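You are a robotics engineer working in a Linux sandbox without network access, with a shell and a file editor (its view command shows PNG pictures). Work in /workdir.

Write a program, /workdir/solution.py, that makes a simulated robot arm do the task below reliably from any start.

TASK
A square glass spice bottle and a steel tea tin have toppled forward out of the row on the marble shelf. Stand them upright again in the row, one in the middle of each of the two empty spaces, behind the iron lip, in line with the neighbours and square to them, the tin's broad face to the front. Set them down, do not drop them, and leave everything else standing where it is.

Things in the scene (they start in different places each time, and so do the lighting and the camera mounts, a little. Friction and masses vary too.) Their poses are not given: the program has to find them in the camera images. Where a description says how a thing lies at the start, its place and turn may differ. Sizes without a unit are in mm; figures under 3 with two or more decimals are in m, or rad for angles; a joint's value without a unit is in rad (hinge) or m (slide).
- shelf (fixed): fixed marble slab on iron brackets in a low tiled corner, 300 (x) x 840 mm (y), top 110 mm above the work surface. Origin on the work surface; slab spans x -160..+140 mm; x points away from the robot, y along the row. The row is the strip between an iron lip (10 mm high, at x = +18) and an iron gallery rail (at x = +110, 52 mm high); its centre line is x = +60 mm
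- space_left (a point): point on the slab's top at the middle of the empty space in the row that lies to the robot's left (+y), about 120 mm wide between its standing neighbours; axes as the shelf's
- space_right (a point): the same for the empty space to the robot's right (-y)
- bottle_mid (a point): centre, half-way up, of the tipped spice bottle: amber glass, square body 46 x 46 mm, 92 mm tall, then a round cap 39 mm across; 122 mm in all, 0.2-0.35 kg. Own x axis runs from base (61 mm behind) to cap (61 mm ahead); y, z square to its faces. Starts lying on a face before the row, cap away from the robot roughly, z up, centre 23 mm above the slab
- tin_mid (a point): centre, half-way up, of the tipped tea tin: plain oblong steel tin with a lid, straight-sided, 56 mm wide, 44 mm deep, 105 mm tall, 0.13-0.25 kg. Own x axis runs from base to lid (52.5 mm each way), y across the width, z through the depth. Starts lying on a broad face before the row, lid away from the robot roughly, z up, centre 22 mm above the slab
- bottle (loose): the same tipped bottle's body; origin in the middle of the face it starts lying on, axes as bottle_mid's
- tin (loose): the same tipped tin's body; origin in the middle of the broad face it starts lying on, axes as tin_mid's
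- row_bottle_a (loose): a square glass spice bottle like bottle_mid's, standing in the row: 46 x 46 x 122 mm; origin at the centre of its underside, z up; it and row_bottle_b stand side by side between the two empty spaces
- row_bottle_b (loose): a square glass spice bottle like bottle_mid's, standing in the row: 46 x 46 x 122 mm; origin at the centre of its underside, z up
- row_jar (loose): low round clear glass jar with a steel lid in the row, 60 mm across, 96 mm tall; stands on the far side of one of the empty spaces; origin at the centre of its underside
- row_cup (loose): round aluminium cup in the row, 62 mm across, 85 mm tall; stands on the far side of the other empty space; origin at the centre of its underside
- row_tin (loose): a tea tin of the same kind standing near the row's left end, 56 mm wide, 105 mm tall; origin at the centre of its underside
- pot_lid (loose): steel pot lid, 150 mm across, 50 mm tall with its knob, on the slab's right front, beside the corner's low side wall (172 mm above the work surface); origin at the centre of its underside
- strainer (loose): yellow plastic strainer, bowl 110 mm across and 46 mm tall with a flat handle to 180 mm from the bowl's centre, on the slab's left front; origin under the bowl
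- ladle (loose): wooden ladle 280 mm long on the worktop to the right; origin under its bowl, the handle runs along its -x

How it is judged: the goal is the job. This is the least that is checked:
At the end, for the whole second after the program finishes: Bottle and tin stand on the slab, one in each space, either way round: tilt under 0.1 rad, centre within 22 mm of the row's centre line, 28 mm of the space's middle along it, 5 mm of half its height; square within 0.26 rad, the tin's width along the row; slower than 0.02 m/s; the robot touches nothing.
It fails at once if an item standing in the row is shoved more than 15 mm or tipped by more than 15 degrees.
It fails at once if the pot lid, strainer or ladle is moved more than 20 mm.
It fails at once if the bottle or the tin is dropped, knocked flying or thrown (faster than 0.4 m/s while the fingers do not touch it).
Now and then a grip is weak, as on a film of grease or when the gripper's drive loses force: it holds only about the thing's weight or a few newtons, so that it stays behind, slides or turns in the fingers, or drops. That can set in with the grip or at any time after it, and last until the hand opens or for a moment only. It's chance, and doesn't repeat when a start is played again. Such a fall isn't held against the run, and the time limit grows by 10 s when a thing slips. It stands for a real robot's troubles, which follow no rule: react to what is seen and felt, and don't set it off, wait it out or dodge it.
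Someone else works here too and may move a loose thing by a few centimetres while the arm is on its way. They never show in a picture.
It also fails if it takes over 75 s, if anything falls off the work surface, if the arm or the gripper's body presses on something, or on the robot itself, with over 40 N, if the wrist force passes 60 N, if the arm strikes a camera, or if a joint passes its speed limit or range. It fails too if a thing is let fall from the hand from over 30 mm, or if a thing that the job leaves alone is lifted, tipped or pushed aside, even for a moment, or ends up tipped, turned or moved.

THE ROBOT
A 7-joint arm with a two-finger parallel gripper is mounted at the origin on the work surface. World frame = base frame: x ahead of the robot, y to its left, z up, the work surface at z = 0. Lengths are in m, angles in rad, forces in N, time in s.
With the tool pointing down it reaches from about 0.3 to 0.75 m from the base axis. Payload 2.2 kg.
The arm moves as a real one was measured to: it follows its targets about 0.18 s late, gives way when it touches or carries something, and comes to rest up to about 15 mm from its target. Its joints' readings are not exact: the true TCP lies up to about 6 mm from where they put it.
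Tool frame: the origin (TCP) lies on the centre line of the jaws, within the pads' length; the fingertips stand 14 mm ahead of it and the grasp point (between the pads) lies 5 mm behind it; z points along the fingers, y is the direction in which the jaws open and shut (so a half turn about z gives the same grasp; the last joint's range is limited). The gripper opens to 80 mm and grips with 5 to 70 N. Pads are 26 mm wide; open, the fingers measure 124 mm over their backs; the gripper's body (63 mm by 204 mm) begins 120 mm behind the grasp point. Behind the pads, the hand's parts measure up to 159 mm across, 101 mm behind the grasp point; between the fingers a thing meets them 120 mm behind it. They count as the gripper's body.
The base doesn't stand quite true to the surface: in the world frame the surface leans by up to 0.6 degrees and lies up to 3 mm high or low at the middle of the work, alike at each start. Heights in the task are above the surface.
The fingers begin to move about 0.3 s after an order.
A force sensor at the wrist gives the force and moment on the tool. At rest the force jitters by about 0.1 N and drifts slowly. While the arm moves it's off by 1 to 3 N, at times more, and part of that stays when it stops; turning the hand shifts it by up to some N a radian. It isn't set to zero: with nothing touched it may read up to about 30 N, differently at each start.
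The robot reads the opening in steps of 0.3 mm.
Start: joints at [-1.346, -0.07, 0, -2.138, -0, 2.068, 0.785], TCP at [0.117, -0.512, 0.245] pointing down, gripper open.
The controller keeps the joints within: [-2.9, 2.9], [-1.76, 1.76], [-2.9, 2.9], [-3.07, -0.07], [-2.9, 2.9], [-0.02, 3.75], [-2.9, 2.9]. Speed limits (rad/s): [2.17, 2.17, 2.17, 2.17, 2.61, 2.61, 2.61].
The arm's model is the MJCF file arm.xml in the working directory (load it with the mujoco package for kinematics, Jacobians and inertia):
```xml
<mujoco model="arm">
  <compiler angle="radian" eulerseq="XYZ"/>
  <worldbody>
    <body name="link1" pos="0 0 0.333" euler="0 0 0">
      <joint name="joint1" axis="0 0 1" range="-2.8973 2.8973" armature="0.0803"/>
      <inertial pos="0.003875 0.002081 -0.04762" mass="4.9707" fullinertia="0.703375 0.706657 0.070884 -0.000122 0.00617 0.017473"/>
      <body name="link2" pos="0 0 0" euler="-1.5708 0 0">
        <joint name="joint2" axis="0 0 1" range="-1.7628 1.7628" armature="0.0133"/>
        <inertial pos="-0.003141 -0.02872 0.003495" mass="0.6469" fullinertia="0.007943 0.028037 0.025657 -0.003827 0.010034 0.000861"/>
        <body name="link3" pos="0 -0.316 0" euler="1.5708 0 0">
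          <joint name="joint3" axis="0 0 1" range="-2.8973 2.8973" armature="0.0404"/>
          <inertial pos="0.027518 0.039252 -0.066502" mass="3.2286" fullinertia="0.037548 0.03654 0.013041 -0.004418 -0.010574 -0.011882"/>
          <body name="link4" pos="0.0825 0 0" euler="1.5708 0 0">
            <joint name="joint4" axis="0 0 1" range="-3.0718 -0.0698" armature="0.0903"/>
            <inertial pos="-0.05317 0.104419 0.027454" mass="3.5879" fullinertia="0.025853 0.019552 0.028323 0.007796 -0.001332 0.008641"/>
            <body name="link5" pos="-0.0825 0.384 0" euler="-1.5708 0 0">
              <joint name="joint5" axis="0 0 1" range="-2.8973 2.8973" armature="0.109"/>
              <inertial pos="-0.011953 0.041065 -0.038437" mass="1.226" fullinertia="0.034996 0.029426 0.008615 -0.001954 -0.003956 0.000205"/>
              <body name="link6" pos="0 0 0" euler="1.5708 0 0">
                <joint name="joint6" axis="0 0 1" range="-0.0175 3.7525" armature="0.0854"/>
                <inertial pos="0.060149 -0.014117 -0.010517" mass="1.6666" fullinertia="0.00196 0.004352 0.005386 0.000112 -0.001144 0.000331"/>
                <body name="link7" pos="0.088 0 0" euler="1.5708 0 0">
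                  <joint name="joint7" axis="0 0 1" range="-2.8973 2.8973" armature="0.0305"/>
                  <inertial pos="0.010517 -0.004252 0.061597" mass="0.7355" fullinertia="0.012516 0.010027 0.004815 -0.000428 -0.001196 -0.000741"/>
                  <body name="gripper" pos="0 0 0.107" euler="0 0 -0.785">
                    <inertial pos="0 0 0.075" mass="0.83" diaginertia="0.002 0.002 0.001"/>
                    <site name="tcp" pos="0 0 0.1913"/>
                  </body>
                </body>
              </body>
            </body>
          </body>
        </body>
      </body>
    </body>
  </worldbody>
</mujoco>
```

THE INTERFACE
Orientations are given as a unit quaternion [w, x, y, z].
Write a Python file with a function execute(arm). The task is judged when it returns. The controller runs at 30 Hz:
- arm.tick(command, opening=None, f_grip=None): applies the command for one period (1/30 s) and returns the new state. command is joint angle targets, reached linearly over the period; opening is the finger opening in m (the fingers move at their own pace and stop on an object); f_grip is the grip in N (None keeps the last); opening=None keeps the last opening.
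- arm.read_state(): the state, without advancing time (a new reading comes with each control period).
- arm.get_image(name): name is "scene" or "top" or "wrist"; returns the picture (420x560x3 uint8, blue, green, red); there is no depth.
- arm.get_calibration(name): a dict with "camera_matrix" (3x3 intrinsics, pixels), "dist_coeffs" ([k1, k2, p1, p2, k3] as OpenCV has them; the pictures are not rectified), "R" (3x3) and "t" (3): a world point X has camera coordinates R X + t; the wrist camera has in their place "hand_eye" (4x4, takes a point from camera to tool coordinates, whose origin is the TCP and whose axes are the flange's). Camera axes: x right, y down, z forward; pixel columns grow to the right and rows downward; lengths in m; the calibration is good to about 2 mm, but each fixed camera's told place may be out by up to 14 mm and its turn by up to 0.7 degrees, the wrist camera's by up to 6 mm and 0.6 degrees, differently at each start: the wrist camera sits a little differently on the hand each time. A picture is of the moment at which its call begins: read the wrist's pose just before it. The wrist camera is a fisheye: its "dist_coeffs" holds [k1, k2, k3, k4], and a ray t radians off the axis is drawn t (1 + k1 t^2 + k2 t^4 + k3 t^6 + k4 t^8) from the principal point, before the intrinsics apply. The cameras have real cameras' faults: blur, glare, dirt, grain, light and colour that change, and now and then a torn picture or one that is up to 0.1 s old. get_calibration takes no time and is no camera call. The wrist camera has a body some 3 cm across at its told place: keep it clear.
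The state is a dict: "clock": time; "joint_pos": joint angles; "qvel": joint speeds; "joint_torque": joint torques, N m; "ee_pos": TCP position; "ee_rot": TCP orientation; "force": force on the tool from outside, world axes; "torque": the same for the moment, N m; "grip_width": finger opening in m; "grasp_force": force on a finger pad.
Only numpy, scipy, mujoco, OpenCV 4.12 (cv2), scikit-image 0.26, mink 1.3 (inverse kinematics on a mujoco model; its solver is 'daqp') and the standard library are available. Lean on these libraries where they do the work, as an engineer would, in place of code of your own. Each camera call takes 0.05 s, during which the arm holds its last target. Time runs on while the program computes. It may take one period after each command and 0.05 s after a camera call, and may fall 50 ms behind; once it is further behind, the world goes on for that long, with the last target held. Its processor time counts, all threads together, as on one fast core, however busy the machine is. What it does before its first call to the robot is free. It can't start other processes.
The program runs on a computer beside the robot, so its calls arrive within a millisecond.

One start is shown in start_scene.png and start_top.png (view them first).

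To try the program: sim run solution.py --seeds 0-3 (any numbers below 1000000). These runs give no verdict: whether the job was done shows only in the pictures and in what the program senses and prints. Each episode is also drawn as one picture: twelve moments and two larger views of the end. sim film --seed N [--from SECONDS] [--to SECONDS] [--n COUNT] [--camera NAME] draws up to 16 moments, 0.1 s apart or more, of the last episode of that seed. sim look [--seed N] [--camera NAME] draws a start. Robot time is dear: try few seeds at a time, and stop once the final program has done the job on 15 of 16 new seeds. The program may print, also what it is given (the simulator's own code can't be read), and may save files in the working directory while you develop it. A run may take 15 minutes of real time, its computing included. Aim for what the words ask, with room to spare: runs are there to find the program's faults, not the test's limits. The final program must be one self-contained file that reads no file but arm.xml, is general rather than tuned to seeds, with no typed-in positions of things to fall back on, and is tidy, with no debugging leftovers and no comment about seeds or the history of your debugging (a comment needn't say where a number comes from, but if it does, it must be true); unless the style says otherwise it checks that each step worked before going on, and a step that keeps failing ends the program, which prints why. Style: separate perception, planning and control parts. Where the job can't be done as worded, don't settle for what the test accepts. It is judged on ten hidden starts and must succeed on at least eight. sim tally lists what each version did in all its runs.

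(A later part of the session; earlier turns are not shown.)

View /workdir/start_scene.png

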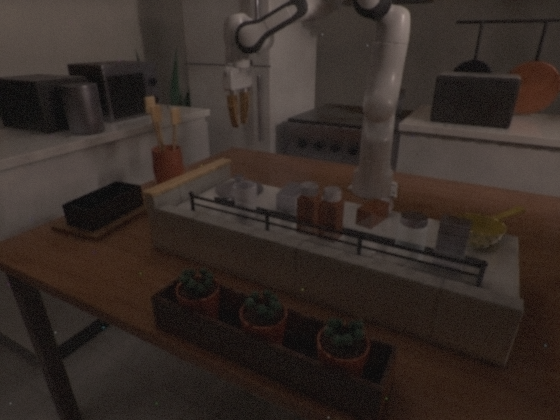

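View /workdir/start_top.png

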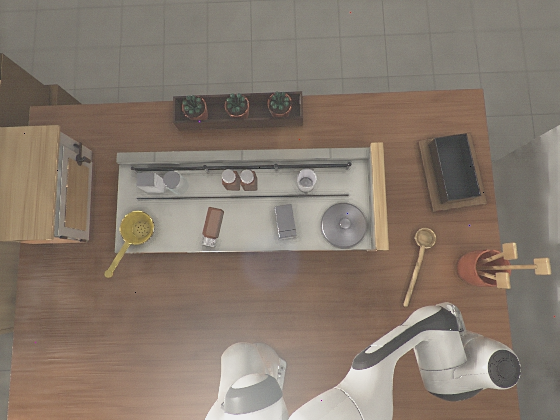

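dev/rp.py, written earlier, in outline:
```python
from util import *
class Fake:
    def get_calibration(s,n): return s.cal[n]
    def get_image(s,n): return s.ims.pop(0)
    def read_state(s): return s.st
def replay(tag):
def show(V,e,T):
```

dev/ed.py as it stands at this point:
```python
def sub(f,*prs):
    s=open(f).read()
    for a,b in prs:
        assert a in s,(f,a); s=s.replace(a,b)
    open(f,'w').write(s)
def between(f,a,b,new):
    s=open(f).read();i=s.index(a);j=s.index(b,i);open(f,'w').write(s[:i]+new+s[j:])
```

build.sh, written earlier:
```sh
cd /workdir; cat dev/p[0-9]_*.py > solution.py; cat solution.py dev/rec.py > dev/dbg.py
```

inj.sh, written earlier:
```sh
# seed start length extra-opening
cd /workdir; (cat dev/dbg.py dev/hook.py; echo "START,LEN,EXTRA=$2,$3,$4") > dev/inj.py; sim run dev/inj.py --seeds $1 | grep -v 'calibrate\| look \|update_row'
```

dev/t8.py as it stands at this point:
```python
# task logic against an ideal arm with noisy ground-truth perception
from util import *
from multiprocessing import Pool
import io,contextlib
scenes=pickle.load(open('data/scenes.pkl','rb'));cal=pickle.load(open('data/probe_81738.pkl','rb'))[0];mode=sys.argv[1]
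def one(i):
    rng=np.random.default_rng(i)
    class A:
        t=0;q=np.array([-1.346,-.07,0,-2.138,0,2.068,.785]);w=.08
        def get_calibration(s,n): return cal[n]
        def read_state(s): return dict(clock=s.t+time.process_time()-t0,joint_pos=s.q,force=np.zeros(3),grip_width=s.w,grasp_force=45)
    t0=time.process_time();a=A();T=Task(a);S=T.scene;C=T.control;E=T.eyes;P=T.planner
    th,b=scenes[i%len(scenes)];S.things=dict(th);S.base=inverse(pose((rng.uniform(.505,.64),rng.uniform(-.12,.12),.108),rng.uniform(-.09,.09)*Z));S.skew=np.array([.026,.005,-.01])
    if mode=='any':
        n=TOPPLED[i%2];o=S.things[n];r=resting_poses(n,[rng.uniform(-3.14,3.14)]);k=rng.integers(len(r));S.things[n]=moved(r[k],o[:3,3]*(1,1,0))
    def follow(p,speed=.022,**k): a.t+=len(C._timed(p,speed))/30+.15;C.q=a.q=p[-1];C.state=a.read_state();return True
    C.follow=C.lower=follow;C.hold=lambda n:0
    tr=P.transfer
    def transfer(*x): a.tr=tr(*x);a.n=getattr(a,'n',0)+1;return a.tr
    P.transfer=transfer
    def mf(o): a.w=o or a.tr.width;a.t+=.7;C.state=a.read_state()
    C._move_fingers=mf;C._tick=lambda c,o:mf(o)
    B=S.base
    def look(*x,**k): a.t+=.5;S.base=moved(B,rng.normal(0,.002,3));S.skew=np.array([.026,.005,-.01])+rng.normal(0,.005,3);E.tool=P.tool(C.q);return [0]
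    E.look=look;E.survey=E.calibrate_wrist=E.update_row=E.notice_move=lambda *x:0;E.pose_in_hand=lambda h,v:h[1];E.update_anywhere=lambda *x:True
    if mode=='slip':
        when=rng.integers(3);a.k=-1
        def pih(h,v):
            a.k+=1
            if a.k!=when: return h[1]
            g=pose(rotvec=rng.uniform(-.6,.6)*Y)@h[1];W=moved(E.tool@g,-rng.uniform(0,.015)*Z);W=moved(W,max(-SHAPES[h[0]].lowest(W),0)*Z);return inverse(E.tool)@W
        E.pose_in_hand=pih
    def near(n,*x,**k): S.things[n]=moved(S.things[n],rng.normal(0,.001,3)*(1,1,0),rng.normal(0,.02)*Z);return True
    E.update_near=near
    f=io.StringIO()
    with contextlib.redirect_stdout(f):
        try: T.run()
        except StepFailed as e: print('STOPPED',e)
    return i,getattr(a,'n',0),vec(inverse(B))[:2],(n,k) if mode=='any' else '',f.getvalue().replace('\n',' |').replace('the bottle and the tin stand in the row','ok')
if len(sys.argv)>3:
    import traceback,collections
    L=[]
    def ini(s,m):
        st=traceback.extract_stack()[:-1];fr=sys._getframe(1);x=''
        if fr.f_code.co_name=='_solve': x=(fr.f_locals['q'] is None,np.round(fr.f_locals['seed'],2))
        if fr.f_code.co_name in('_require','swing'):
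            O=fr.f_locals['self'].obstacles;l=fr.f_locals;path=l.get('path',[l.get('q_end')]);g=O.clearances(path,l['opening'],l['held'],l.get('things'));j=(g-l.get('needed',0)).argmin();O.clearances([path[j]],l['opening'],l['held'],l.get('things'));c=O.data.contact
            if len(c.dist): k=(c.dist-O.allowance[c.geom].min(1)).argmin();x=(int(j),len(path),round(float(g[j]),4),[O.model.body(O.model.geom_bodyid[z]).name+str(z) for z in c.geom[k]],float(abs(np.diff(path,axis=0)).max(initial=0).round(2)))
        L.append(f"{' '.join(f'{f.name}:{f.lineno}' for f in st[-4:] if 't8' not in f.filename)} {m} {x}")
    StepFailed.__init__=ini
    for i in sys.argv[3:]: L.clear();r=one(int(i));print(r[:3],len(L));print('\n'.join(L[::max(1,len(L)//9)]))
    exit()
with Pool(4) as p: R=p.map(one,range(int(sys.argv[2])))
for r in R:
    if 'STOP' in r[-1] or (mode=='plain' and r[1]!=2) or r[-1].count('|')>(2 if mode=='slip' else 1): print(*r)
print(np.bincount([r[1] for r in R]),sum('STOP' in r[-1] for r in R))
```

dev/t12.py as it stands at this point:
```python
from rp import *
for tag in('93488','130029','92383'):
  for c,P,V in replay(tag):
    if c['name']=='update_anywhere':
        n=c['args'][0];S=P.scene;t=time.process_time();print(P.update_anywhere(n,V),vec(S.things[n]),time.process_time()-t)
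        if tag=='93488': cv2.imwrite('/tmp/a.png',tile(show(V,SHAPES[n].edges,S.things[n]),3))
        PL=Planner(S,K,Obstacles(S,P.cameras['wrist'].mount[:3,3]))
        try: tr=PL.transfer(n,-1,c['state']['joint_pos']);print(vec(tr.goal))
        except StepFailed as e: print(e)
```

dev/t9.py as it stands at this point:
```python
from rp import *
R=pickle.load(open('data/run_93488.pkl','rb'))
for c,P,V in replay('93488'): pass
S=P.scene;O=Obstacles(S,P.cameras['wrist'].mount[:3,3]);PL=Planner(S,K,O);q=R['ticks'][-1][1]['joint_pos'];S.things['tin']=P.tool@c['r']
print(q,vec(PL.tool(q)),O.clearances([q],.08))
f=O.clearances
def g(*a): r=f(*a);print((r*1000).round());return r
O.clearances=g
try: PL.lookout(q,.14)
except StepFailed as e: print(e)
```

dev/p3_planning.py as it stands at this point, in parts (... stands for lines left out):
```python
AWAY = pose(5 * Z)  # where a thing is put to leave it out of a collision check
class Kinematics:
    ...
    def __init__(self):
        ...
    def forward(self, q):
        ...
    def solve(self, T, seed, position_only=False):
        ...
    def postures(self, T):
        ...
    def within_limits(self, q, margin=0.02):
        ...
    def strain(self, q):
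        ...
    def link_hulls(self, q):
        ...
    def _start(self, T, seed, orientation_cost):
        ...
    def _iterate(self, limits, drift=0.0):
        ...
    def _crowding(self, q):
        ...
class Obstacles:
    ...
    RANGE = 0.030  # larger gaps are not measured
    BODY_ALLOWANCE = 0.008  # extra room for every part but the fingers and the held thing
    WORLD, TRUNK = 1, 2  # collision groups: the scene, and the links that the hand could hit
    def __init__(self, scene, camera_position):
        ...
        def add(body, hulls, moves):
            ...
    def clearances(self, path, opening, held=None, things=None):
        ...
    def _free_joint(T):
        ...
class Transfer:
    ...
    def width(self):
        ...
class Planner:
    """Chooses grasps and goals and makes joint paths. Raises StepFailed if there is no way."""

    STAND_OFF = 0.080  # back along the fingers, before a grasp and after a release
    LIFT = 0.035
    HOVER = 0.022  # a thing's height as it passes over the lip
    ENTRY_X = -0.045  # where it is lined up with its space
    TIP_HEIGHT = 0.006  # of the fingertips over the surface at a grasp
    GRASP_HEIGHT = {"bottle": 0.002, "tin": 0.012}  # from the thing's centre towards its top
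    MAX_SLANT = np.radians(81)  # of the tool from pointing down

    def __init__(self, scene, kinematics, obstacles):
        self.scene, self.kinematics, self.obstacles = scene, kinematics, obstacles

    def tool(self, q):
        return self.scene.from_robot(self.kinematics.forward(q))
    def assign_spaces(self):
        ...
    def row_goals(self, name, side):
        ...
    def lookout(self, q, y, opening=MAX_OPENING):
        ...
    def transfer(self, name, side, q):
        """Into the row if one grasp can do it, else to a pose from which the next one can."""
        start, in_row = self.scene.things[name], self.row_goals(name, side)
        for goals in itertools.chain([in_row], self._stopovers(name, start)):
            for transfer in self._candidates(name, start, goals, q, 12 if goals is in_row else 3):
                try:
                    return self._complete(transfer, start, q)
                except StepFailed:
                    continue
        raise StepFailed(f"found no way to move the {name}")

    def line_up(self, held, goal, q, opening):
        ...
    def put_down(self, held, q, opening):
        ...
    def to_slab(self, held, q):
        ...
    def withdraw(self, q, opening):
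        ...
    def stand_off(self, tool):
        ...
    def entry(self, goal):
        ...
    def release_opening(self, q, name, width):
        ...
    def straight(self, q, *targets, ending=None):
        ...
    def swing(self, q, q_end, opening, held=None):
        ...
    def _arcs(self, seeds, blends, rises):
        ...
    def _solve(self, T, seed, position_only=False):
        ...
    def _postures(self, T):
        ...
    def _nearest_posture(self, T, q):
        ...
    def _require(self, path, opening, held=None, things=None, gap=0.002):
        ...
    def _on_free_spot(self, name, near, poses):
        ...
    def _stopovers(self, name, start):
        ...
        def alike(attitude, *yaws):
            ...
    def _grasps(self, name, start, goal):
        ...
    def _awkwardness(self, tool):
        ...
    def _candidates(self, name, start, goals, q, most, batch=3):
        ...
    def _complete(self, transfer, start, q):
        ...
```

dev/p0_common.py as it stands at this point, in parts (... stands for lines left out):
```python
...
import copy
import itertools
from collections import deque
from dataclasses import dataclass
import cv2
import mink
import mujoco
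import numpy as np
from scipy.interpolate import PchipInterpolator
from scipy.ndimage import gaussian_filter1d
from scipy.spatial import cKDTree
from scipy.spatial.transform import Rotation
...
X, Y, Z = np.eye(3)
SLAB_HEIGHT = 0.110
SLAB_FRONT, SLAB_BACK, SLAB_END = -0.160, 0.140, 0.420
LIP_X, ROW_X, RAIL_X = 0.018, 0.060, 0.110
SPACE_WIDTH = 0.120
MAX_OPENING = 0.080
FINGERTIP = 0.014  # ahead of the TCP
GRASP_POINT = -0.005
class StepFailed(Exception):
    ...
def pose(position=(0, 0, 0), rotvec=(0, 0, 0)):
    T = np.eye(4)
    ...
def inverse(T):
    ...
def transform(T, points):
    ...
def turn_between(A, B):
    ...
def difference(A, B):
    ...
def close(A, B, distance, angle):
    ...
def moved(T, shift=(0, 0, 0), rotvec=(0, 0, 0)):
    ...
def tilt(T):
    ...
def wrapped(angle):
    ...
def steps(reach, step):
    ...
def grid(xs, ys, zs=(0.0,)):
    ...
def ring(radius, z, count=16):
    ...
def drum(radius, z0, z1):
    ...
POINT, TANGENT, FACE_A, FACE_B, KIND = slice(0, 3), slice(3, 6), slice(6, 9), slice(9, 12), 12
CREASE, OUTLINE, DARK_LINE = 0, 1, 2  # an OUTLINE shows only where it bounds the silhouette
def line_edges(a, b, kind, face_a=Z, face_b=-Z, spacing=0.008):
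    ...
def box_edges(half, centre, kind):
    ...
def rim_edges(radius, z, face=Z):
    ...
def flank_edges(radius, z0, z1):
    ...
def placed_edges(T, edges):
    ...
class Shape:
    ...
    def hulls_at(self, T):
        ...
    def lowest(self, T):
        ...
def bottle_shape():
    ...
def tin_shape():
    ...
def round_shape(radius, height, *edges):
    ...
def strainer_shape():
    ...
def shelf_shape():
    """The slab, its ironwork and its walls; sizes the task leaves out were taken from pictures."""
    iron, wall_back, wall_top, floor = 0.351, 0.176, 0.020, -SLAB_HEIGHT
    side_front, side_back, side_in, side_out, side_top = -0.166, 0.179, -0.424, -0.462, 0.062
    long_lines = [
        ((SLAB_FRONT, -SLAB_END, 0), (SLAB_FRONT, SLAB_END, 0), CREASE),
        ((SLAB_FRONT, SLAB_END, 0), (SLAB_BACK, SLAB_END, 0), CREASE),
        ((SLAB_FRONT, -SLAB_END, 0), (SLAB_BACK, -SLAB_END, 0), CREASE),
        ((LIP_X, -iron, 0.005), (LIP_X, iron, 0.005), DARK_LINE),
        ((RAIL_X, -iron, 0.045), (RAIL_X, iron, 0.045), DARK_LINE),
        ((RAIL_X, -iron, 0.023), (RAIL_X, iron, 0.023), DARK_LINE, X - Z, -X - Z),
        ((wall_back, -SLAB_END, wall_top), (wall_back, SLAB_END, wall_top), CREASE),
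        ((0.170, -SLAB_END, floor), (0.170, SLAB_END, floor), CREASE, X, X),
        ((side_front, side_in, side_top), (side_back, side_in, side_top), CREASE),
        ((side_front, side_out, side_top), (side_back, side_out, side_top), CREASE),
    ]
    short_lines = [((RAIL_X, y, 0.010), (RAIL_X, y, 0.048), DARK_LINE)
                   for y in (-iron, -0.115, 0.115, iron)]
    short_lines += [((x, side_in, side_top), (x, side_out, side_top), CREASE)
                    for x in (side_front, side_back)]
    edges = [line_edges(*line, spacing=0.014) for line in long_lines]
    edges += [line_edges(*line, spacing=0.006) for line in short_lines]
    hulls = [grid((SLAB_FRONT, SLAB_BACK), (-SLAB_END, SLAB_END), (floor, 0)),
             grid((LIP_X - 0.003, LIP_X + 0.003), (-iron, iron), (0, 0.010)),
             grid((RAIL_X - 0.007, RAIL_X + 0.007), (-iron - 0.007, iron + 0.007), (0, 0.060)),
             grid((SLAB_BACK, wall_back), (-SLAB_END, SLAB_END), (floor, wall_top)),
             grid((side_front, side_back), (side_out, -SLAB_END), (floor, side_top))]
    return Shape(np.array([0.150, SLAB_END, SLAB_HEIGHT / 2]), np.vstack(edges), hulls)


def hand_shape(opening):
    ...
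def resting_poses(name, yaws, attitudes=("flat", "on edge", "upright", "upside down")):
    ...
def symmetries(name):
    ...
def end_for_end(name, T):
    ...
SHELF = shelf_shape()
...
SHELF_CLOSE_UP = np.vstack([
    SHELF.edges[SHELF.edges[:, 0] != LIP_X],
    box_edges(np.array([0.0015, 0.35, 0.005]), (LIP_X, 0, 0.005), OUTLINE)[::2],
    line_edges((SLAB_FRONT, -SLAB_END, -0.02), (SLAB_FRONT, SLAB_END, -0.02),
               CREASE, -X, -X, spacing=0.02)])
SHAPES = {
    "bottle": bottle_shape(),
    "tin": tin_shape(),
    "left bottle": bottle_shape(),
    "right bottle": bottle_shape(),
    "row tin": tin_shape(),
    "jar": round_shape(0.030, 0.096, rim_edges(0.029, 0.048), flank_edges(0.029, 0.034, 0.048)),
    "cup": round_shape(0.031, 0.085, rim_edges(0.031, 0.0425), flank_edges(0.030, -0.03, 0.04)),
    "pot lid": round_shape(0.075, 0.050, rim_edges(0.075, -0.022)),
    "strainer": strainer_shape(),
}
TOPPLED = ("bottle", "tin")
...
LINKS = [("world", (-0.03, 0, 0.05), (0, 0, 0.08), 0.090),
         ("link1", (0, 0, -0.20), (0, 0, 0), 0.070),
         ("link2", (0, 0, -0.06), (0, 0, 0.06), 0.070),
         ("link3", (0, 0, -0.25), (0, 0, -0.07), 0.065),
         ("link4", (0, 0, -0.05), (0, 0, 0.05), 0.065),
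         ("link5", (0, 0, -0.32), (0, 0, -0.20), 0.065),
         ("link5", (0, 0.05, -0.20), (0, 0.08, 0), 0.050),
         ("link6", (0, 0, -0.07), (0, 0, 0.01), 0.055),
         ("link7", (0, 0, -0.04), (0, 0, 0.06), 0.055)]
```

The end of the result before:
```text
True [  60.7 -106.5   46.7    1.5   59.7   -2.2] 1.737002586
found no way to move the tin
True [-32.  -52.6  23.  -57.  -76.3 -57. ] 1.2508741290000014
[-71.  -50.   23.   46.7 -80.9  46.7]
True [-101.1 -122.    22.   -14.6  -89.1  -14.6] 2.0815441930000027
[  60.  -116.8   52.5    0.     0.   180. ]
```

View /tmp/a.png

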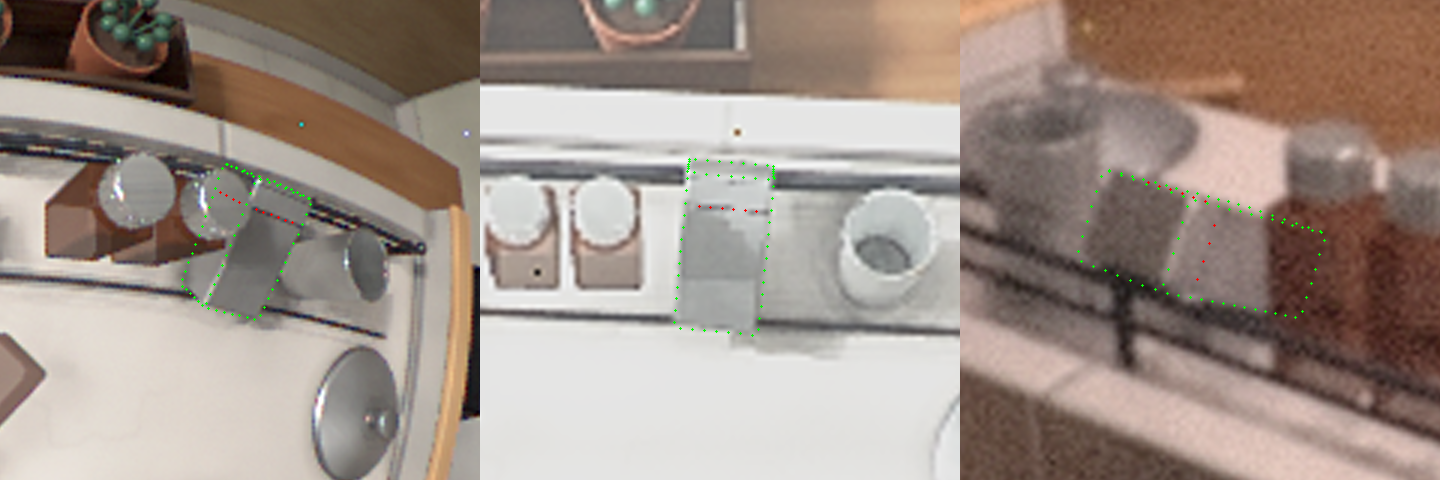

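```bash
cd /workdir; python3 - <<'E'
s=open('dev/t8.py').read();a=s.index("    import traceback,collections");b=s.index("    for i in sys.argv[3:]")
import textwrap
open('dev/t13.py','w').write("from rp import *\n"+textwrap.dedent(s[a:b])+'''
for c,P,V in replay('93488'):
    if c['name']=='update_anywhere':
        S=P.scene;P.update_anywhere('tin',V);PL=Planner(S,K,Obstacles(S,P.cameras['wrist'].mount[:3,3]));t=time.process_time()
        try: tr=PL.transfer('tin',-1,c['state']['joint_pos']);print('PLAN',vec(tr.goal),vec(PL.tool(tr.q_pick)),tr.opening,time.process_time()-t)
        except StepFailed as e: pass
        print('\\n'.join(L[:70:4]));break
''')
E
python3 dev/t13.py; sed -n '/def _grasps/,$p' dev/p3_planning.py
```

```text
<module>:16 transfer:244 _complete:471 _require:388 a straight move is blocked (0, 1, -0.0087, ['finger -111', 'right bottle22'], 0.0)
<module>:16 transfer:244 _complete:471 _require:388 a straight move is blocked (0, 1, -0.0087, ['finger -111', 'right bottle22'], 0.0)
<module>:16 transfer:244 _complete:471 _require:388 a straight move is blocked (0, 1, -0.0127, ['finger -111', 'right bottle22'], 0.0)
<module>:16 transfer:244 _complete:471 _require:388 a straight move is blocked (0, 1, -0.0127, ['finger 112', 'right bottle22'], 0.0)
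<module>:16 transfer:244 _complete:471 _require:388 a straight move is blocked (0, 1, -0.0128, ['finger -111', 'right bottle22'], 0.0)
<module>:16 transfer:244 _complete:471 _require:388 a straight move is blocked (0, 1, -0.0128, ['finger -111', 'right bottle22'], 0.0)
<module>:16 transfer:244 _complete:471 _require:388 a straight move is blocked (0, 1, -0.0114, ['finger -111', 'right bottle22'], 0.0)
<module>:16 transfer:244 _complete:471 _require:388 a straight move is blocked (0, 1, -0.0114, ['finger -111', 'right bottle22'], 0.0)
<module>:16 transfer:244 _complete:471 _require:388 a straight move is blocked (0, 1, -0.0114, ['finger -111', 'right bottle22'], 0.0)
<module>:16 transfer:244 _complete:471 _require:388 a straight move is blocked (0, 1, -0.0114, ['finger -111', 'right bottle22'], 0.0)
<module>:16 transfer:244 _complete:471 _require:388 a straight move is blocked (0, 1, -0.0059, ['finger 112', 'right bottle21'], 0.0)
<module>:16 transfer:244 _complete:471 _require:388 a straight move is blocked (0, 1, -0.0059, ['finger 112', 'right bottle21'], 0.0)
<module>:16 transfer:244 _complete:471 _require:388 a straight move is blocked (0, 1, -0.0059, ['finger 112', 'right bottle21'], 0.0)
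<module>:16 transfer:244 _complete:471 _require:388 a straight move is blocked (0, 1, -0.0059, ['finger -111', 'right bottle21'], 0.0)
<module>:16 transfer:244 _complete:471 _require:388 a straight move is blocked (0, 1, -0.0114, ['finger -111', 'right bottle22'], 0.0)
<module>:16 transfer:244 _complete:471 _require:388 a straight move is blocked (0, 1, -0.0114, ['finger -111', 'right bottle22'], 0.0)
<module>:16 transfer:244 _complete:471 _require:388 a straight move is blocked (0, 1, -0.0114, ['finger -111', 'right bottle22'], 0.0)
<module>:16 transfer:244 _complete:471 _require:388 a straight move is blocked (0, 1, -0.0114, ['finger -111', 'right bottle22'], 0.0)
    def _grasps(self, name, start, goal):
        """Tool poses in the thing's frame, across two side faces, that suit start and goal."""
        shape, tips = SHAPES[name], grid((-0.013, 0.013), [0], [FINGERTIP])
        for jaws, angle in itertools.product((X, Y), np.radians(np.arange(-180, 180, 7.5))):
            if max(abs(T[2, :3] @ jaws) for T in (start, goal)) > 0.3:
                continue
            if goal[0, 3] > LIP_X and abs(goal[1, :3] @ jaws) < 0.9:
                continue  # in the row the fingers go beside the thing
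            ahead = -np.cos(angle) * Z - np.sin(angle) * np.cross(jaws, Z)
            if min(-T[2, :3] @ ahead for T in (start, goal)) < np.cos(self.MAX_SLANT):
                continue
            grasp = pose(self.GRASP_HEIGHT[name] * Z - GRASP_POINT * ahead)
            grasp[:3, :3] = np.c_[np.cross(jaws, ahead), jaws, ahead]
            for T in (start, goal):
                height = transform(T @ grasp, tips)[:, 2].min() - shape.lowest(T)
                grasp[:3, 3] += max(self.TIP_HEIGHT - height, 0) * T[2, :3]
            yield grasp

    def _awkwardness(self, tool):
        """The arm reaches best with the tool pointing down and a little away from its base."""
        T = self.scene.to_robot(tool)
        outward = T[:2, 2] @ T[:2, 3] / np.linalg.norm(T[:2, 3])
        return (np.pi - tilt(T)) ** 2 + 2 * max(-outward, 0) ** 2

    def _candidates(self, name, start, goals, q, most, batch=3):
        """Transfers whose two ends the arm can reach, the most promising first."""
        grasps = [(grasp, goal) for goal in goals for grasp in self._grasps(name, start, goal)]
        grasps.sort(key=lambda g: self._awkwardness(start @ g[0]) + self._awkwardness(g[1] @ g[0]))
        to_robot, strain = self.scene.to_robot, self.kinematics.strain
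        for first in range(0, most, batch):
            ranked = []
            for grasp, goal in grasps[first:first + batch]:
                picks = self.kinematics.postures(to_robot(start @ grasp))
                places = self.kinematics.postures(to_robot(goal @ grasp)) if picks else []
                for *ends, turn in itertools.product(picks, places, (0, np.pi)):
                    ends, turned = np.array(ends), grasp @ pose(rotvec=turn * Z)
                    ends[:, 6] = wrapped(ends[:, 6] + turn)
                    if self.kinematics.within_limits(ends):
                        camera_below = (start @ turned)[2, 0] < -0.2
                        cost = (strain(ends[0]) + strain(ends[1]) + 1.5 * camera_below
                                + 0.2 * np.linalg.norm(ends[0] - q)
                                + 0.4 * np.linalg.norm(ends[1] - ends[0]))
                        ranked.append((cost, Transfer(name, inverse(turned), goal, *ends)))
            ranked.sort(key=lambda entry: entry[0])
            yield from (transfer for _, transfer in ranked[:8])

    def _complete(self, transfer, start, q):
        """Check every leg of a transfer and fill in its paths."""
        name, goal, width = transfer.name, transfer.goal, transfer.width
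        held, grasp = (name, transfer.grip), inverse(transfer.grip)
        self._require([transfer.q_place], width + 0.010, things={name: goal})
        self._require([transfer.q_pick], width + 0.012)
        way_in = self.straight(transfer.q_pick, self.stand_off(start @ grasp))
        openings = np.linspace(MAX_OPENING, width + 0.012, 4)
        transfer.opening = max(openings, key=lambda opening: min(
            self.obstacles.clearances(way_in, opening).min(), self.TIP_HEIGHT - 0.001))
        q_stand_off = self._require(way_in, transfer.opening)
        q_lifted = self._require(
            self.straight(transfer.q_pick, moved(start @ grasp, self.LIFT * Z))[-1:], width, held)
        transfer.q_entry = self._require(
            self.straight(transfer.q_place, moved(goal, self.HOVER * Z) @ grasp,
                          self.entry(goal) @ grasp)[1:], width, held)
        self._require(self.straight(transfer.q_place, self.stand_off(goal @ grasp)),
                      width + 0.010, things={name: goal})
        self.swing(q_lifted, transfer.q_entry, width, held)
        try:
            transfer.reach = [self.swing(q, q_stand_off, transfer.opening)]
        except StepFailed:
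            up = self.lookout(q, start[1, 3], transfer.opening)
            transfer.reach = [up, self.swing(up[-1], q_stand_off, transfer.opening)]
        return transfer
```

```bash
cd /workdir; python3 - <<'E'
import sys;sys.path.insert(0,'dev')
from ed import *
sub('dev/p3_planning.py',
('''    GRASP_HEIGHT = {"bottle": 0.002, "tin": 0.012}  # from the thing's centre towards its top
''','''    # The grasp point's way from the thing's centre towards its top, and back along the fingers:
    FULL_HOLD = {"bottle": (0.002, 0.0), "tin": (0.012, 0.0)}
    TIP_HOLD = {"bottle": (0.020, 0.010), "tin": (0.034, 0.010)}  # where room is scarce
'''),
('''        for goals in itertools.chain([in_row], self._stopovers(name, start)):
            for transfer in self._candidates(name, start, goals, q, 12 if goals is in_row else 3):
''','''        options = [(in_row, self.FULL_HOLD, 12)]
        if start[0, 3] > self.ENTRY_X:
            options.append((in_row, self.TIP_HOLD, 9))
        options += [(goals, self.FULL_HOLD, 3) for goals in self._stopovers(name, start)]
        for goals, hold, most in options:
            for transfer in self._candidates(name, start, goals, hold[name], q, most):
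'''),
("def _grasps(self, name, start, goal):","def _grasps(self, name, start, goal, hold):"),
("pose(self.GRASP_HEIGHT[name] * Z - GRASP_POINT * ahead)","pose(hold[0] * Z - (hold[1] + GRASP_POINT) * ahead)"),
("goals, q, most, batch=3","goals, hold, q, most, batch=3"),
("[(grasp, goal) for goal in goals for grasp in self._grasps(name, start, goal)]","[(grasp, goal) for goal in goals\n                  for grasp in self._grasps(name, start, goal, hold)]"),
("[transfer.q_pick], width + 0.012)","[transfer.q_pick], width + 0.010)"),("width + 0.012, 4)","width + 0.010, 4)"))
E
python3 dev/t13.py | head -12; sh dev/build.sh
```

```text
<module>:16 transfer:250 _complete:478 _require:394 a straight move is blocked (0, 1, -0.008, ['finger -111', 'right bottle22'], 0.0)
<module>:16 transfer:250 _complete:478 _require:394 a straight move is blocked (0, 1, -0.008, ['finger -111', 'right bottle22'], 0.0)
<module>:16 transfer:250 _complete:478 _require:394 a straight move is blocked (0, 1, -0.0117, ['finger -111', 'right bottle22'], 0.0)
<module>:16 transfer:250 _complete:478 _require:394 a straight move is blocked (0, 1, -0.0117, ['finger 112', 'right bottle22'], 0.0)
<module>:16 transfer:250 _complete:478 _require:394 a straight move is blocked (0, 1, -0.0118, ['finger -111', 'right bottle22'], 0.0)
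<module>:16 transfer:250 _complete:478 _require:394 a straight move is blocked (0, 1, -0.0118, ['finger -111', 'right bottle22'], 0.0)
<module>:16 transfer:250 _complete:478 _require:394 a straight move is blocked (0, 1, -0.0013, ['finger -111', 'shelf31'], 0.0)
<module>:16 transfer:250 _complete:478 _require:394 a straight move is blocked (0, 1, -0.0013, ['finger 112', 'shelf31'], 0.0)
<module>:16 transfer:250 _complete:478 _require:394 a straight move is blocked (0, 1, -0.0016, ['finger -111', 'shelf31'], 0.0)
<module>:16 transfer:250 _complete:478 _require:394 a straight move is blocked (0, 1, -0.0016, ['finger 112', 'shelf31'], 0.0)
<module>:16 transfer:250 _complete:478 _require:394 a straight move is blocked (0, 1, -0.0025, ['finger -111', 'shelf31'], 0.0)
<module>:16 transfer:250 _complete:478 _require:394 a straight move is blocked (0, 1, -0.0025, ['finger 112', 'shelf31'], 0.0)
```

```bash
cd /workdir; python3 - <<'E'
import sys;sys.path.insert(0,'dev')
from ed import *
sub('dev/p0_common.py',("grid((RAIL_X - 0.007, RAIL_X + 0.007), (-iron - 0.007, iron + 0.007), (0, 0.060)),","grid((RAIL_X - 0.004, RAIL_X + 0.004), (-iron, iron), (0, 0.052)),"),
("(floor, side_top))]\n","(floor, side_top))]\n    hulls += [drum(0.008, 0, 0.060) + (RAIL_X, y, 0) for y in posts]\n"),
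('''DARK_LINE)
                   for y in (-iron, -0.115, 0.115, iron)]''','''DARK_LINE) for y in posts]'''),
("    long_lines = [","    posts = (-iron, -0.115, 0.115, iron)\n    long_lines = ["))
E
python3 dev/t13.py | grep PLAN; python3 dev/t8.py plain 60;  sh dev/build.sh; sh dev/inj.sh 11 6.25 3 0.012
```

```text
PLAN [  60.  -118.9   52.5    0.     0.     0. ] [  90.7 -107.9   68.7 -179.2    4.    11.3] 0.066 0.4830576620000002
[ 0  0 60] 0
seed 11: ran (63.3 s, 4.43 s of it while the program computed)
  peaks (forces smoothed over 0.04 s; joint_speed as a share of its limit): {'wrist_N': 4.06, 'joint_speed': 0.65}
  printed:
      4.7   update_near bottle True [-87.1 111.5  23. ] d=[-0.5 -0.6  0.  -0.   0.   0.8] m=[0.82, 0.0, 0.54]
      4.7   update_near tin True [-69.8 -68.   22. ] d=[-0.9  0.9  0.  -0.   0.  -0.7] m=[0.8, 0.24, 0.19]
      7.7   update_near tin True [-69.3 -70.2  22. ] d=[ 0.5 -2.2  0.   0.  -0.  -1. ] m=[0.57, 0.68, 0.2]
      9.8   update_near tin True [-70.  -70.3  22. ] d=[-0.8 -0.1  0.  -0.  -0.  -1.4] m=[0.68, 0.53]
     12.2   pose_in_hand d=[ 0.  -0.6 -0. ] at [-70.7 -69.2  57.8] low=35.4 F=45 m=[0.64, 0.47, 0.11]
     15.7   pose_in_hand d=[-1.1  1.8 -0.8] at [ -42.9 -129.2   70.4] low=17.2 F=45 m=[0.8, 0.5, 0.17]
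     17.4 s: tin: it slipped in the fingers
     17.6 INJECT end
     23.9   update_anywhere tin True [  61.2 -106.4   47. ] d=[ 21.4  14.2 -31.5  86.2  -1.2 156.1] m=[0.38, 0.55, 0.49]
     27.8   update_near tin True [  59.5 -107.5   47. ] d=[-1.7 -1.1  0.  -0.   0.  -2.9] m=[0.57, 0.54, 0.47]
     29.9   update_near tin True [  60.8 -107.7   47. ] d=[ 1.2 -0.2  0.   0.  -0.  -0.1] m=[0.63, 0.57]
     32.2   pose_in_hand d=[-2.1  0.5  1. ] at [  61.4 -102.8   81.2] low=33.8 F=45 m=[0.58, 0.56, 0.46]
     35.5   pose_in_hand d=[-2.2  0.1  0.5] at [ -46.2 -128.1   67.6] low=14.5 F=45 m=[0.62, 0.3, 0.21]
     39.6   pose_in_hand d=[-0.8 -0.7  0.7] at [  62.1 -120.7   55.4] low=2.2 F=45 m=[0.64, 0.49, 0.42]
     42.7   update_near tin True [  62.3 -120.1   52.5] d=[-0.8  0.6  0.   0.   0.  -1.9] m=[0.66, 0.41, 0.38]
     45.8   update_near bottle True [-86.8 110.5  23. ] d=[ 0.4 -1.   0.   0.  -0.   0.9] m=[0.81, 0.77, 0.56]
     47.8   update_near bottle True [-87.2 110.1  23. ] d=[-0.5 -0.4  0.  -0.  -0.   0.8] m=[0.81, 0.87]
     50.3   pose_in_hand d=[-0.3  0.2  0.2] at [-86.5 109.8  57.5] low=34.3 F=45 m=[0.76, 0.9, 0.78]
     53.6   pose_in_hand d=[ 1.  -1.4 -1. ] at [-51.4 119.2  79.6] low=18.4 F=45 m=[0.65, 0.68, 0.32]
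     58.0   pose_in_hand d=[ 2.4  0.4 -0.9] at [ 60.2 117.2  60.4] low=-1.2 F=45 m=[0.77, 0.63, 0.34]
     61.1   update_near bottle True [ 60.8 118.3  61. ] d=[-0.4  1.1  0.   0.   0.   2.3] m=[0.67, 0.64, 0.44]
     61.6 s: the bottle and the tin stand in the row
    tag 93488
seed 11 drawn, picture: /workdir/pics/film_20_11.png
1 run
```

```bash
cd /workdir; sed -n 1,40p dev/p0_common.py; sed -n '1,135p' dev/p2_perception.py; python3 - <<'E'
import ast,re
s=open('solution.py').read();t=ast.parse(s)
names={n.name for n in ast.walk(t) if isinstance(n,(ast.FunctionDef,ast.ClassDef))}|{n.id for n in ast.walk(t) if isinstance(n,ast.Name)}|{a.asname or a.name for n in ast.walk(t) if isinstance(n,(ast.Import,ast.ImportFrom)) for a in n.names}
print([n for n in names if len(re.findall(r'\b'+n+r'\b',s))<2],len(s.splitlines()),[i for i,l in enumerate(s.splitlines()) if len(l)>100])
E
```

```bash
cd /workdir; sed -n '195,330p' dev/p3_planning.py; grep -n '#' solution.py | grep -v '====' | cut -c1-150
```

```text
"""Stand a toppled spice bottle and tea tin back in the row on the shelf.

Geometry    shapes of the shelf, the things and the hand.
Perception  fits those shapes' edges to the pictures of all three cameras.
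Planning    picks a slanted grasp that the arm reaches both with the thing lying and with it
            standing, and finds collision-free joint paths.
Control     follows the paths, works the fingers and watches the forces.
Task        runs the steps, checks each one and starts a thing over when a step fails.

Poses are 4x4 matrices. Unless said otherwise they are in the shelf's axes, with z = 0 on the
slab's top. A thing's own frame is at its centre, with z from base to top and y across its width.
"""
import copy
import itertools
from collections import deque
from dataclasses import dataclass

import cv2
import mink
import mujoco
import numpy as np
from scipy.interpolate import PchipInterpolator
from scipy.ndimage import gaussian_filter1d
from scipy.spatial import cKDTree
from scipy.spatial.transform import Rotation

# ======================================================================================
# Geometry
# ======================================================================================

X, Y, Z = np.eye(3)
SLAB_HEIGHT = 0.110
SLAB_FRONT, SLAB_BACK, SLAB_END = -0.160, 0.140, 0.420
LIP_X, ROW_X, RAIL_X = 0.018, 0.060, 0.110
SPACE_WIDTH = 0.120
MAX_OPENING = 0.080
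FINGERTIP = 0.014  # ahead of the TCP
GRASP_POINT = -0.005




ALL_YAWS = np.linspace(-np.pi, np.pi, 40, endpoint=False)
SLIDE = (0.004, 0.004, 0, 0, 0, 0.08)  # the freedom of a thing that rests on a level surface
LEAN = (0.004, 0.004, 0.004, 0, 0.1, 0.08)  # and of one that leans on the lip or the rail


class Scene:
    """What is known: the poses of the things and of the robot's base."""

    def __init__(self):
        self.things = {}
        self.base = np.eye(4)
        self.skew = np.zeros(3)  # how the tool is turned from what the joints' readings say

    def from_robot(self, tool):
        return moved(self.base @ tool, rotvec=self.skew)

    def to_robot(self, tool):
        return inverse(self.base) @ moved(tool, rotvec=-self.skew)

    def is_taken(self, name, T):
        """Whether a thing at T would reach well into another one."""
        core = transform(T, SHAPES[name].half * grid(*[(-0.7, 0, 0.7)] * 3))
        return any(np.all(abs(transform(inverse(place), core)) < 0.8 * SHAPES[other].half, 1).any()
                   for other, place in self.things.items() if other != name)

    def space(self, side):
        """The y of the middle of the space on the left (+1) or on the right (-1)."""
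        inner = "left bottle" if side > 0 else "right bottle"
        outer = max(("jar", "cup"), key=lambda name: side * self.things[name][1, 3])
        return (self.things[inner][1, 3] + side * SHAPES[inner].half[1]
                + self.things[outer][1, 3] - side * SHAPES[outer].half[1]) / 2


class Perception:
    """Keeps the scene up to date from pictures.

    Every camera is placed by what it sees of the shelf, and the wrist camera is tied to the tool
    by what it sees of the fingers. That takes out the errors of the mounts and of the joints.
    """

    SEEN = 0.30  # the least match that counts as seeing a thing
    SURE = 0.62  # a match so good that no other pose is looked for
    CLEARLY = 0.25  # the lead by which one end must look more like the top to change a belief

    def __init__(self, arm, scene, kinematics):
        self.arm, self.scene, self.kinematics = arm, scene, kinematics
        self.cameras = {name: Camera(arm.get_calibration(name), trust)
                        for name, trust in (("top", 1.0), ("scene", 0.5), ("wrist", 1.0))}
        self.first_views = {}  # of the fixed cameras, with the arm out of the way
        self.first_wrist_view = None
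        self.tool = None  # the tool's pose as seen at the last look

    def survey(self):
        """Find the shelf and everything on it with the fixed cameras."""
        top = self._capture("top", self.cameras["top"].mount)
        self.scene.base = inverse(self._find_shelf(top))
        top.pose = self.scene.base @ top.pose
        top.pose = inverse(refine(SHELF.edges, pose(), [top], [0.01] * 6)) @ top.pose

        side = self._capture("scene", self.scene.base @ self.cameras["scene"].mount)
        shifts = grid(steps(0.06, 0.003), steps(0.05, 0.003)) @ side.pose[:3, :3].T
        guesses = search(SHELF.edges, [pose(rotvec=yaw * Z) for yaw in steps(0.02, 0.01)],
                         shifts, [side], 6)
        error, _ = best_fit(SHELF.edges, guesses, [side], [0.015] * 3 + [0.01] * 3)
        side.pose = inverse(refine(SHELF.edges, error, [side], [0.01] * 6)) @ side.pose
        self.first_views = {"top": top, "scene": side}
        self.first_wrist_view = self._capture("wrist", self.cameras["wrist"].mount)

        self._find_row([top, side])
        self._find_front(top, side)

    def calibrate_wrist(self):
        """With the open hand over the shelf, correct the wrist camera's mount and the base."""
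        camera, state = self.cameras["wrist"], self.arm.read_state()
        view = self._capture("wrist", camera.mount)
        views, fingers = [view, self.first_wrist_view], hand_shape(state["grip_width"]).edges
        errors = search(fingers, [pose(shift) for shift in grid(*[steps(0.006, 0.002)] * 3)],
                        np.zeros((1, 3)), views, 1)
        error, score = best_fit(fingers, errors, views, [0.004] * 6, camera.mount)
        if score > self.SEEN:
            camera.mount = inverse(error) @ camera.mount

        told = self.kinematics.forward(state["joint_pos"])
        guesses = [moved(self.scene.from_robot(told), shift)
                   for shift in grid(steps(0.042, 0.006), steps(0.048, 0.008))]
        tool, score = self._locate_tool(self._without_hand(view, state), guesses, 0.02)
        if score < self.SEEN:
            raise StepFailed("the wrist camera does not see the shelf")
        turn = turn_between(self.scene.base @ told, tool)
        self.scene.skew = turn * (1, 1, 0)
        self.scene.base = moved(tool, rotvec=-self.scene.skew) @ inverse(told)

    def look(self, held=None, cameras=("top", "scene")):
        """Fresh views, the wrist's first, with the robot left out. Updates the base's pose.

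        `held` is the name of the thing in the hand and its pose in the tool frame.
        """
        state = self.arm.read_state()
        wrist = self._without_hand(self._capture("wrist", None), state)
        self._track_tool(wrist.without(SHAPES[held[0]].hulls_at(held[1]), 3) if held else wrist,
                         self.kinematics.forward(state["joint_pos"]), held)
        views = [wrist.seen_from(self.tool @ wrist.camera.mount)]
        robot = hand_shape(state["grip_width"]).hulls_at(self.tool)
        robot += [transform(self.scene.base, hull)
                  for hull in self.kinematics.link_hulls(state["joint_pos"])]
        return views + [self._capture(name, self.first_views[name].pose).without(robot)
                        for name in cameras]

    def update_near(self, name, views, reach=0.06):
        """Refit a resting thing that may have been slid or turned a little; False if not seen."""
        edges, before = SHAPES[name].edges, self.scene.things[name]
        views = self._views_of(name, before, views)
        T, score = best_fit(edges, [before], views, SLIDE)
        if score < self.SURE:
            guesses = search(edges, [moved(before, rotvec=yaw * Z) for yaw in steps(0.7, 0.1)],
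                             grid(*[steps(reach, 0.003)] * 2), views, 5)
            other, other_score = self._best_thing(name, guesses, views)
            if other_score > score + 0.05 and not self.scene.is_taken(name, other):
                T, score = other, other_score
        if score > self.SEEN:
            self.scene.things[name] = T
        return score > self.SEEN

    def update_row(self, wrist):
        """Fit the spaces' neighbours again, now also to the wrist camera's closer view."""
        for name in ("left bottle", "right bottle", "jar", "cup"):
            before = self.scene.things[name]
            views = self._views_of(name, before, [wrist, *self.first_views.values()])
            guesses = search(SHAPES[name].edges, [pose(before[:3, 3])],
                             grid(steps(0.008, 0.002), steps(0.02, 0.002)), views, 2)
            self.scene.things[name] = self._best_thing(name, guesses, views)[0]

    def notice_move(self, name, views):
['execute', 'dict', 'str', 'cKDTree', 'map', 'print', 'Exception'] 1781 []
```

```text
    reach: list = None  # joint paths to the stand-off from the grasp
    q_entry: np.ndarray = None  # the posture from which the thing goes straight to its goal

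    @property
    def width(self):
        return 2 * abs(self.grip[1, :3]) @ SHAPES[self.name].half


class Planner:
    """Chooses grasps and goals and makes joint paths. Raises StepFailed if there is no way."""

    STAND_OFF = 0.080  # back along the fingers, before a grasp and after a release
    LIFT = 0.035
    HOVER = 0.022  # a thing's height as it passes over the lip
    ENTRY_X = -0.045  # where it is lined up with its space
    TIP_HEIGHT = 0.006  # of the fingertips over the surface at a grasp
    # The grasp point's way from the thing's centre towards its top, and back along the fingers:
    FULL_HOLD = {"bottle": (0.002, 0.0), "tin": (0.012, 0.0)}
    TIP_HOLD = {"bottle": (0.020, 0.010), "tin": (0.034, 0.010)}  # where room is scarce
    MAX_SLANT = np.radians(81)  # of the tool from pointing down

    def __init__(self, scene, kinematics, obstacles):
        self.scene, self.kinematics, self.obstacles = scene, kinematics, obstacles

    def tool(self, q):
        return self.scene.from_robot(self.kinematics.forward(q))

    def assign_spaces(self):
        """(name, side) in working order, so that neither thing is carried over the other."""
        right, left = sorted(TOPPLED, key=lambda name: self.scene.things[name][1, 3])
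        room_left = self.scene.space(1) - self.scene.things[right][1, 3]
        room_right = self.scene.things[left][1, 3] - self.scene.space(-1)
        order = [(left, 1), (right, -1)]
        return order if room_left > room_right else order[::-1]

    def row_goals(self, name, side):
        """The equivalent poses of a thing standing square in the middle of a space."""
        place = (ROW_X, self.scene.space(side), SHAPES[name].half[2])
        return [pose(place, turn * Z) for turn in symmetries(name)]

    def lookout(self, q, y, opening=MAX_OPENING):
        """A path to a posture that looks down on the slab's front at y."""
        T = pose((SLAB_FRONT + 0.04, y, 0.19), np.pi * X)
        return self.swing(q, min(self._postures(T), key=self.kinematics.strain), opening)

    def transfer(self, name, side, q):
        """Into the row if one grasp can do it, else to a pose from which the next one can."""
        start, in_row = self.scene.things[name], self.row_goals(name, side)
        options = [(in_row, self.FULL_HOLD, 12)]
        if start[0, 3] > self.ENTRY_X:
            options.append((in_row, self.TIP_HOLD, 9))
        options += [(goals, self.FULL_HOLD, 3) for goals in self._stopovers(name, start)]
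        for goals, hold, most in options:
            for transfer in self._candidates(name, start, goals, hold[name], q, most):
                try:
                    return self._complete(transfer, start, q)
                except StepFailed:
                    continue
        raise StepFailed(f"found no way to move the {name}")

    def line_up(self, held, goal, q, opening):
        """A path that lines a thing up with its goal again after it has moved in the fingers."""
        grasp = inverse(held[1])
        q_entry = self._nearest_posture(self.entry(goal) @ grasp, q)
        self._require(self.straight(q_entry, moved(goal, self.HOVER * Z) @ grasp,
                                    moved(goal, 0.004 * Z) @ grasp), opening + 0.010, held)
        return self.swing(q, q_entry, opening, held)

    def put_down(self, held, q, opening):
        """The level pose before the row that a held thing is nearest to, and a path to above it."""
        name, grip = held
        now = self.tool(q) @ grip
        poses = []
        for up in (*now[:3, :3].T, *-now[:3, :3].T):
            level = moved(now, -now[:3, 3], Rotation.align_vectors(Z, up)[0].as_rotvec())
            poses.append(moved(level, -SHAPES[name].lowest(level) * Z))
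        poses.sort(key=lambda T: difference(T, now)[1] + 0.3 * tilt(T))
        poses = [moved(T, rotvec=yaw * Z) for T in poses[:4] for yaw in (0, -0.6, 0.6)]
        goals = self._on_free_spot(name, now, poses)
        if SLAB_FRONT + 0.04 < now[0, 3] < LIP_X:
            goals.insert(0, moved(poses[0], now[:3, 3] * (1, 1, 0)))
        for goal in goals:
            try:
                above = self._nearest_posture(moved(goal, self.HOVER * Z) @ inverse(grip), q)
                down = self._require(self.straight(above, moved(goal, 0.004 * Z) @ inverse(grip)),
                                     opening, held)
                self._require(self.withdraw(down, opening), opening, things={name: AWAY})
                return goal, self.swing(q, above, opening, held)
            except StepFailed:
                continue
        raise StepFailed(f"found no way to put the {name} down")

    def to_slab(self, held, q):
        """A path straight down, to a little below where the held thing would touch the slab."""
        height = max(SHAPES[held[0]].lowest(self.tool(q) @ held[1]), 0)
        return self.straight(q, moved(self.tool(q), -(height + 0.010) * Z))

    def withdraw(self, q, opening):
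        """A path back along the fingers, or upwards as far as the arm cannot draw back."""
        tool = self.tool(q)
        room = min(self.obstacles.clearances([q], opening)[0], 0) - 0.002
        for share in (1, 0.5, 0):
            back = tool @ pose(-share * self.STAND_OFF * Z)
            try:
                path = self.straight(q, back, moved(back, (1 - share) * self.STAND_OFF * Z))
            except StepFailed:
                continue
            if share == 0 or self.obstacles.clearances(path, opening).min() > room:
                return path
        return self.straight(q, self.tool(self._solve(moved(tool, self.STAND_OFF * Z), q, True)))

    def stand_off(self, tool):
        return tool @ pose(-self.STAND_OFF * Z)

    def entry(self, goal):
        """Where a thing is carried to: a little above its goal, and before the row."""
        return moved(goal, (min(self.ENTRY_X - goal[0, 3], 0), 0, self.HOVER))

    def release_opening(self, q, name, width):
        """How far the fingers may open at q: they share the room beside them evenly."""
        room = self.obstacles.clearances([q], width, things={name: AWAY})[0]
        return min(width + max(room, 0.010), MAX_OPENING)

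    def straight(self, q, *targets, ending=None):
        """A joint path along which the tool goes in straight lines through the targets.

        If a posture is given as `ending`, the spare freedom is used to end near it.
        """
        poses = [self.tool(q)]
        for start, target in zip([poses[0], *targets], targets):
            shift, turn = (target - start)[:3, 3], turn_between(start, target)
            count = 2 + int(np.linalg.norm(shift) / 0.015 + np.linalg.norm(turn) / 0.1)
            poses += [moved(start, share * shift, share * turn)
                      for share in np.linspace(0, 1, count)[1:]]
        path = [np.array(q)]
        for done, T in enumerate(poses[1:], 1):
28:# Geometry
37:FINGERTIP = 0.014  # ahead of the TCP
109:# An edge sample is a row: point, tangent, the normals of the two faces that meet there, kind.
111:CREASE, OUTLINE, DARK_LINE = 0, 1, 2  # an OUTLINE shows only where it bounds the silhouette
151:    half: np.ndarray  # half of the overall size
152:    edges: np.ndarray  # what the cameras see of it
153:    hulls: list  # the corners of its convex parts
227:               (0.034, -0.070), (0.0375, -0.090), (0.039, root)]  # a finger's thickness along z
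267:# From close by the lip is a band with two edges, and the slab's lower front edge shows.
286:# Capsules round the arm's links: body in arm.xml, the two ends, radius.
299:# Perception
306:        self.trust = trust  # the weight of its pictures among the others
342:    mix = np.array([[0.33, 0.34, 0.33], [-0.6, 0.0, 0.6]], np.float32)  # brightness, warmth
362:        a, b, c = frames  # the median of three drops a torn frame and some of the grain
528:SLIDE = (0.004, 0.004, 0, 0, 0, 0.08)  # the freedom of a thing that rests on a level surface
529:LEAN = (0.004, 0.004, 0.004, 0, 0.1, 0.08)  # and of one that leans on the lip or the rail
538:        self.skew = np.zeros(3)  # how the tool is turned from what the joints' readings say
567:    SEEN = 0.30  # the least match that counts as seeing a thing
568:    SURE = 0.62  # a match so good that no other pose is looked for
569:    CLEARLY = 0.25  # the lead by which one end must look more like the top to change a belief
575:        self.first_views = {}  # of the fixed cameras, with the arm out of the way
577:        self.tool = None  # the tool's pose as seen at the last look
683:        cases = [  # poses, range of x, reach in y, height of the support, freedom, guesses
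697:            agreement = T[:3, 2] @ before[:3, 2]  # a short fall hardly turns a thing end for end
713:            for view, weight in zip(views, (1, 3, 2)):  # the fixed cameras see it smaller
786:            if T[0, 2] > 0:  # in doubt, a thing that fell out of the row has its base towards it
901:# Planning
904:AWAY = pose(5 * Z)  # where a thing is put to leave it out of a collision check
913:        self.low[5] = 0.9  # keeps the hand and its camera away from the forearm
917:        self.wrapping_limits = mink.ConfigurationLimit(self.model)  # with the last joint free
1003:    RANGE = 0.030  # larger gaps are not measured
1004:    BODY_ALLOWANCE = 0.008  # extra room for every part but the fingers and the held thing
1005:    WORLD, TRUNK = 1, 2  # collision groups: the scene, and the links that the hand could hit
1040:                      for side in (-1, 1)]  # whatever stands beyond the shelf's ends
1087:    grip: np.ndarray  # the thing's pose in the tool frame
1088:    goal: np.ndarray  # the thing's pose when it is set down
1091:    opening: float = MAX_OPENING  # of the fingers on the way in
1092:    reach: list = None  # joint paths to the stand-off from the grasp
1093:    q_entry: np.ndarray = None  # the posture from which the thing goes straight to its goal
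1103:    STAND_OFF = 0.080  # back along the fingers, before a grasp and after a release
1105:    HOVER = 0.022  # a thing's height as it passes over the lip
1106:    ENTRY_X = -0.045  # where it is lined up with its space
1107:    TIP_HEIGHT = 0.006  # of the fingertips over the surface at a grasp
1108:    # The grasp point's way from the thing's centre towards its top, and back along the fingers:
1110:    TIP_HOLD = {"bottle": (0.020, 0.010), "tin": (0.034, 0.010)}  # where room is scarce
1111:    MAX_SLANT = np.radians(81)  # of the tool from pointing down
1267:        reared[:, [1, 3]] = 0.0, -1.8  # upper arm upright, forearm about level
1313:        aside = -np.copysign(np.pi / 3, start[1, 2])  # its top to one side, where there is room
1330:                continue  # in the row the fingers go beside the thing
1398:# Control
1433:    LEAD = 2.6  # periods from reading the joints until the next target takes effect
1435:    CREEP, CREEP_GAIN = 0.015, 2.0  # friction is made up for in full above this joint speed
1443:        self.q = np.array(self.state["joint_pos"])  # where the arm is meant to be
1445:        self.load = np.zeros(7)  # joint torques that the model leaves out, such as a held weight
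1524:        ramp = np.interp(speed, (0.02, 0.1, 0.3), (3, 7, 10))  # periods
1573:# Task
1579:    ATTEMPTS = 5  # picks of one thing, counting those that only turn it
1588:        self.held = None  # the name of the thing in the hand and its pose in the tool frame
1722:        self.control.hold(8)  # the fingers close up if the thing has gone
```

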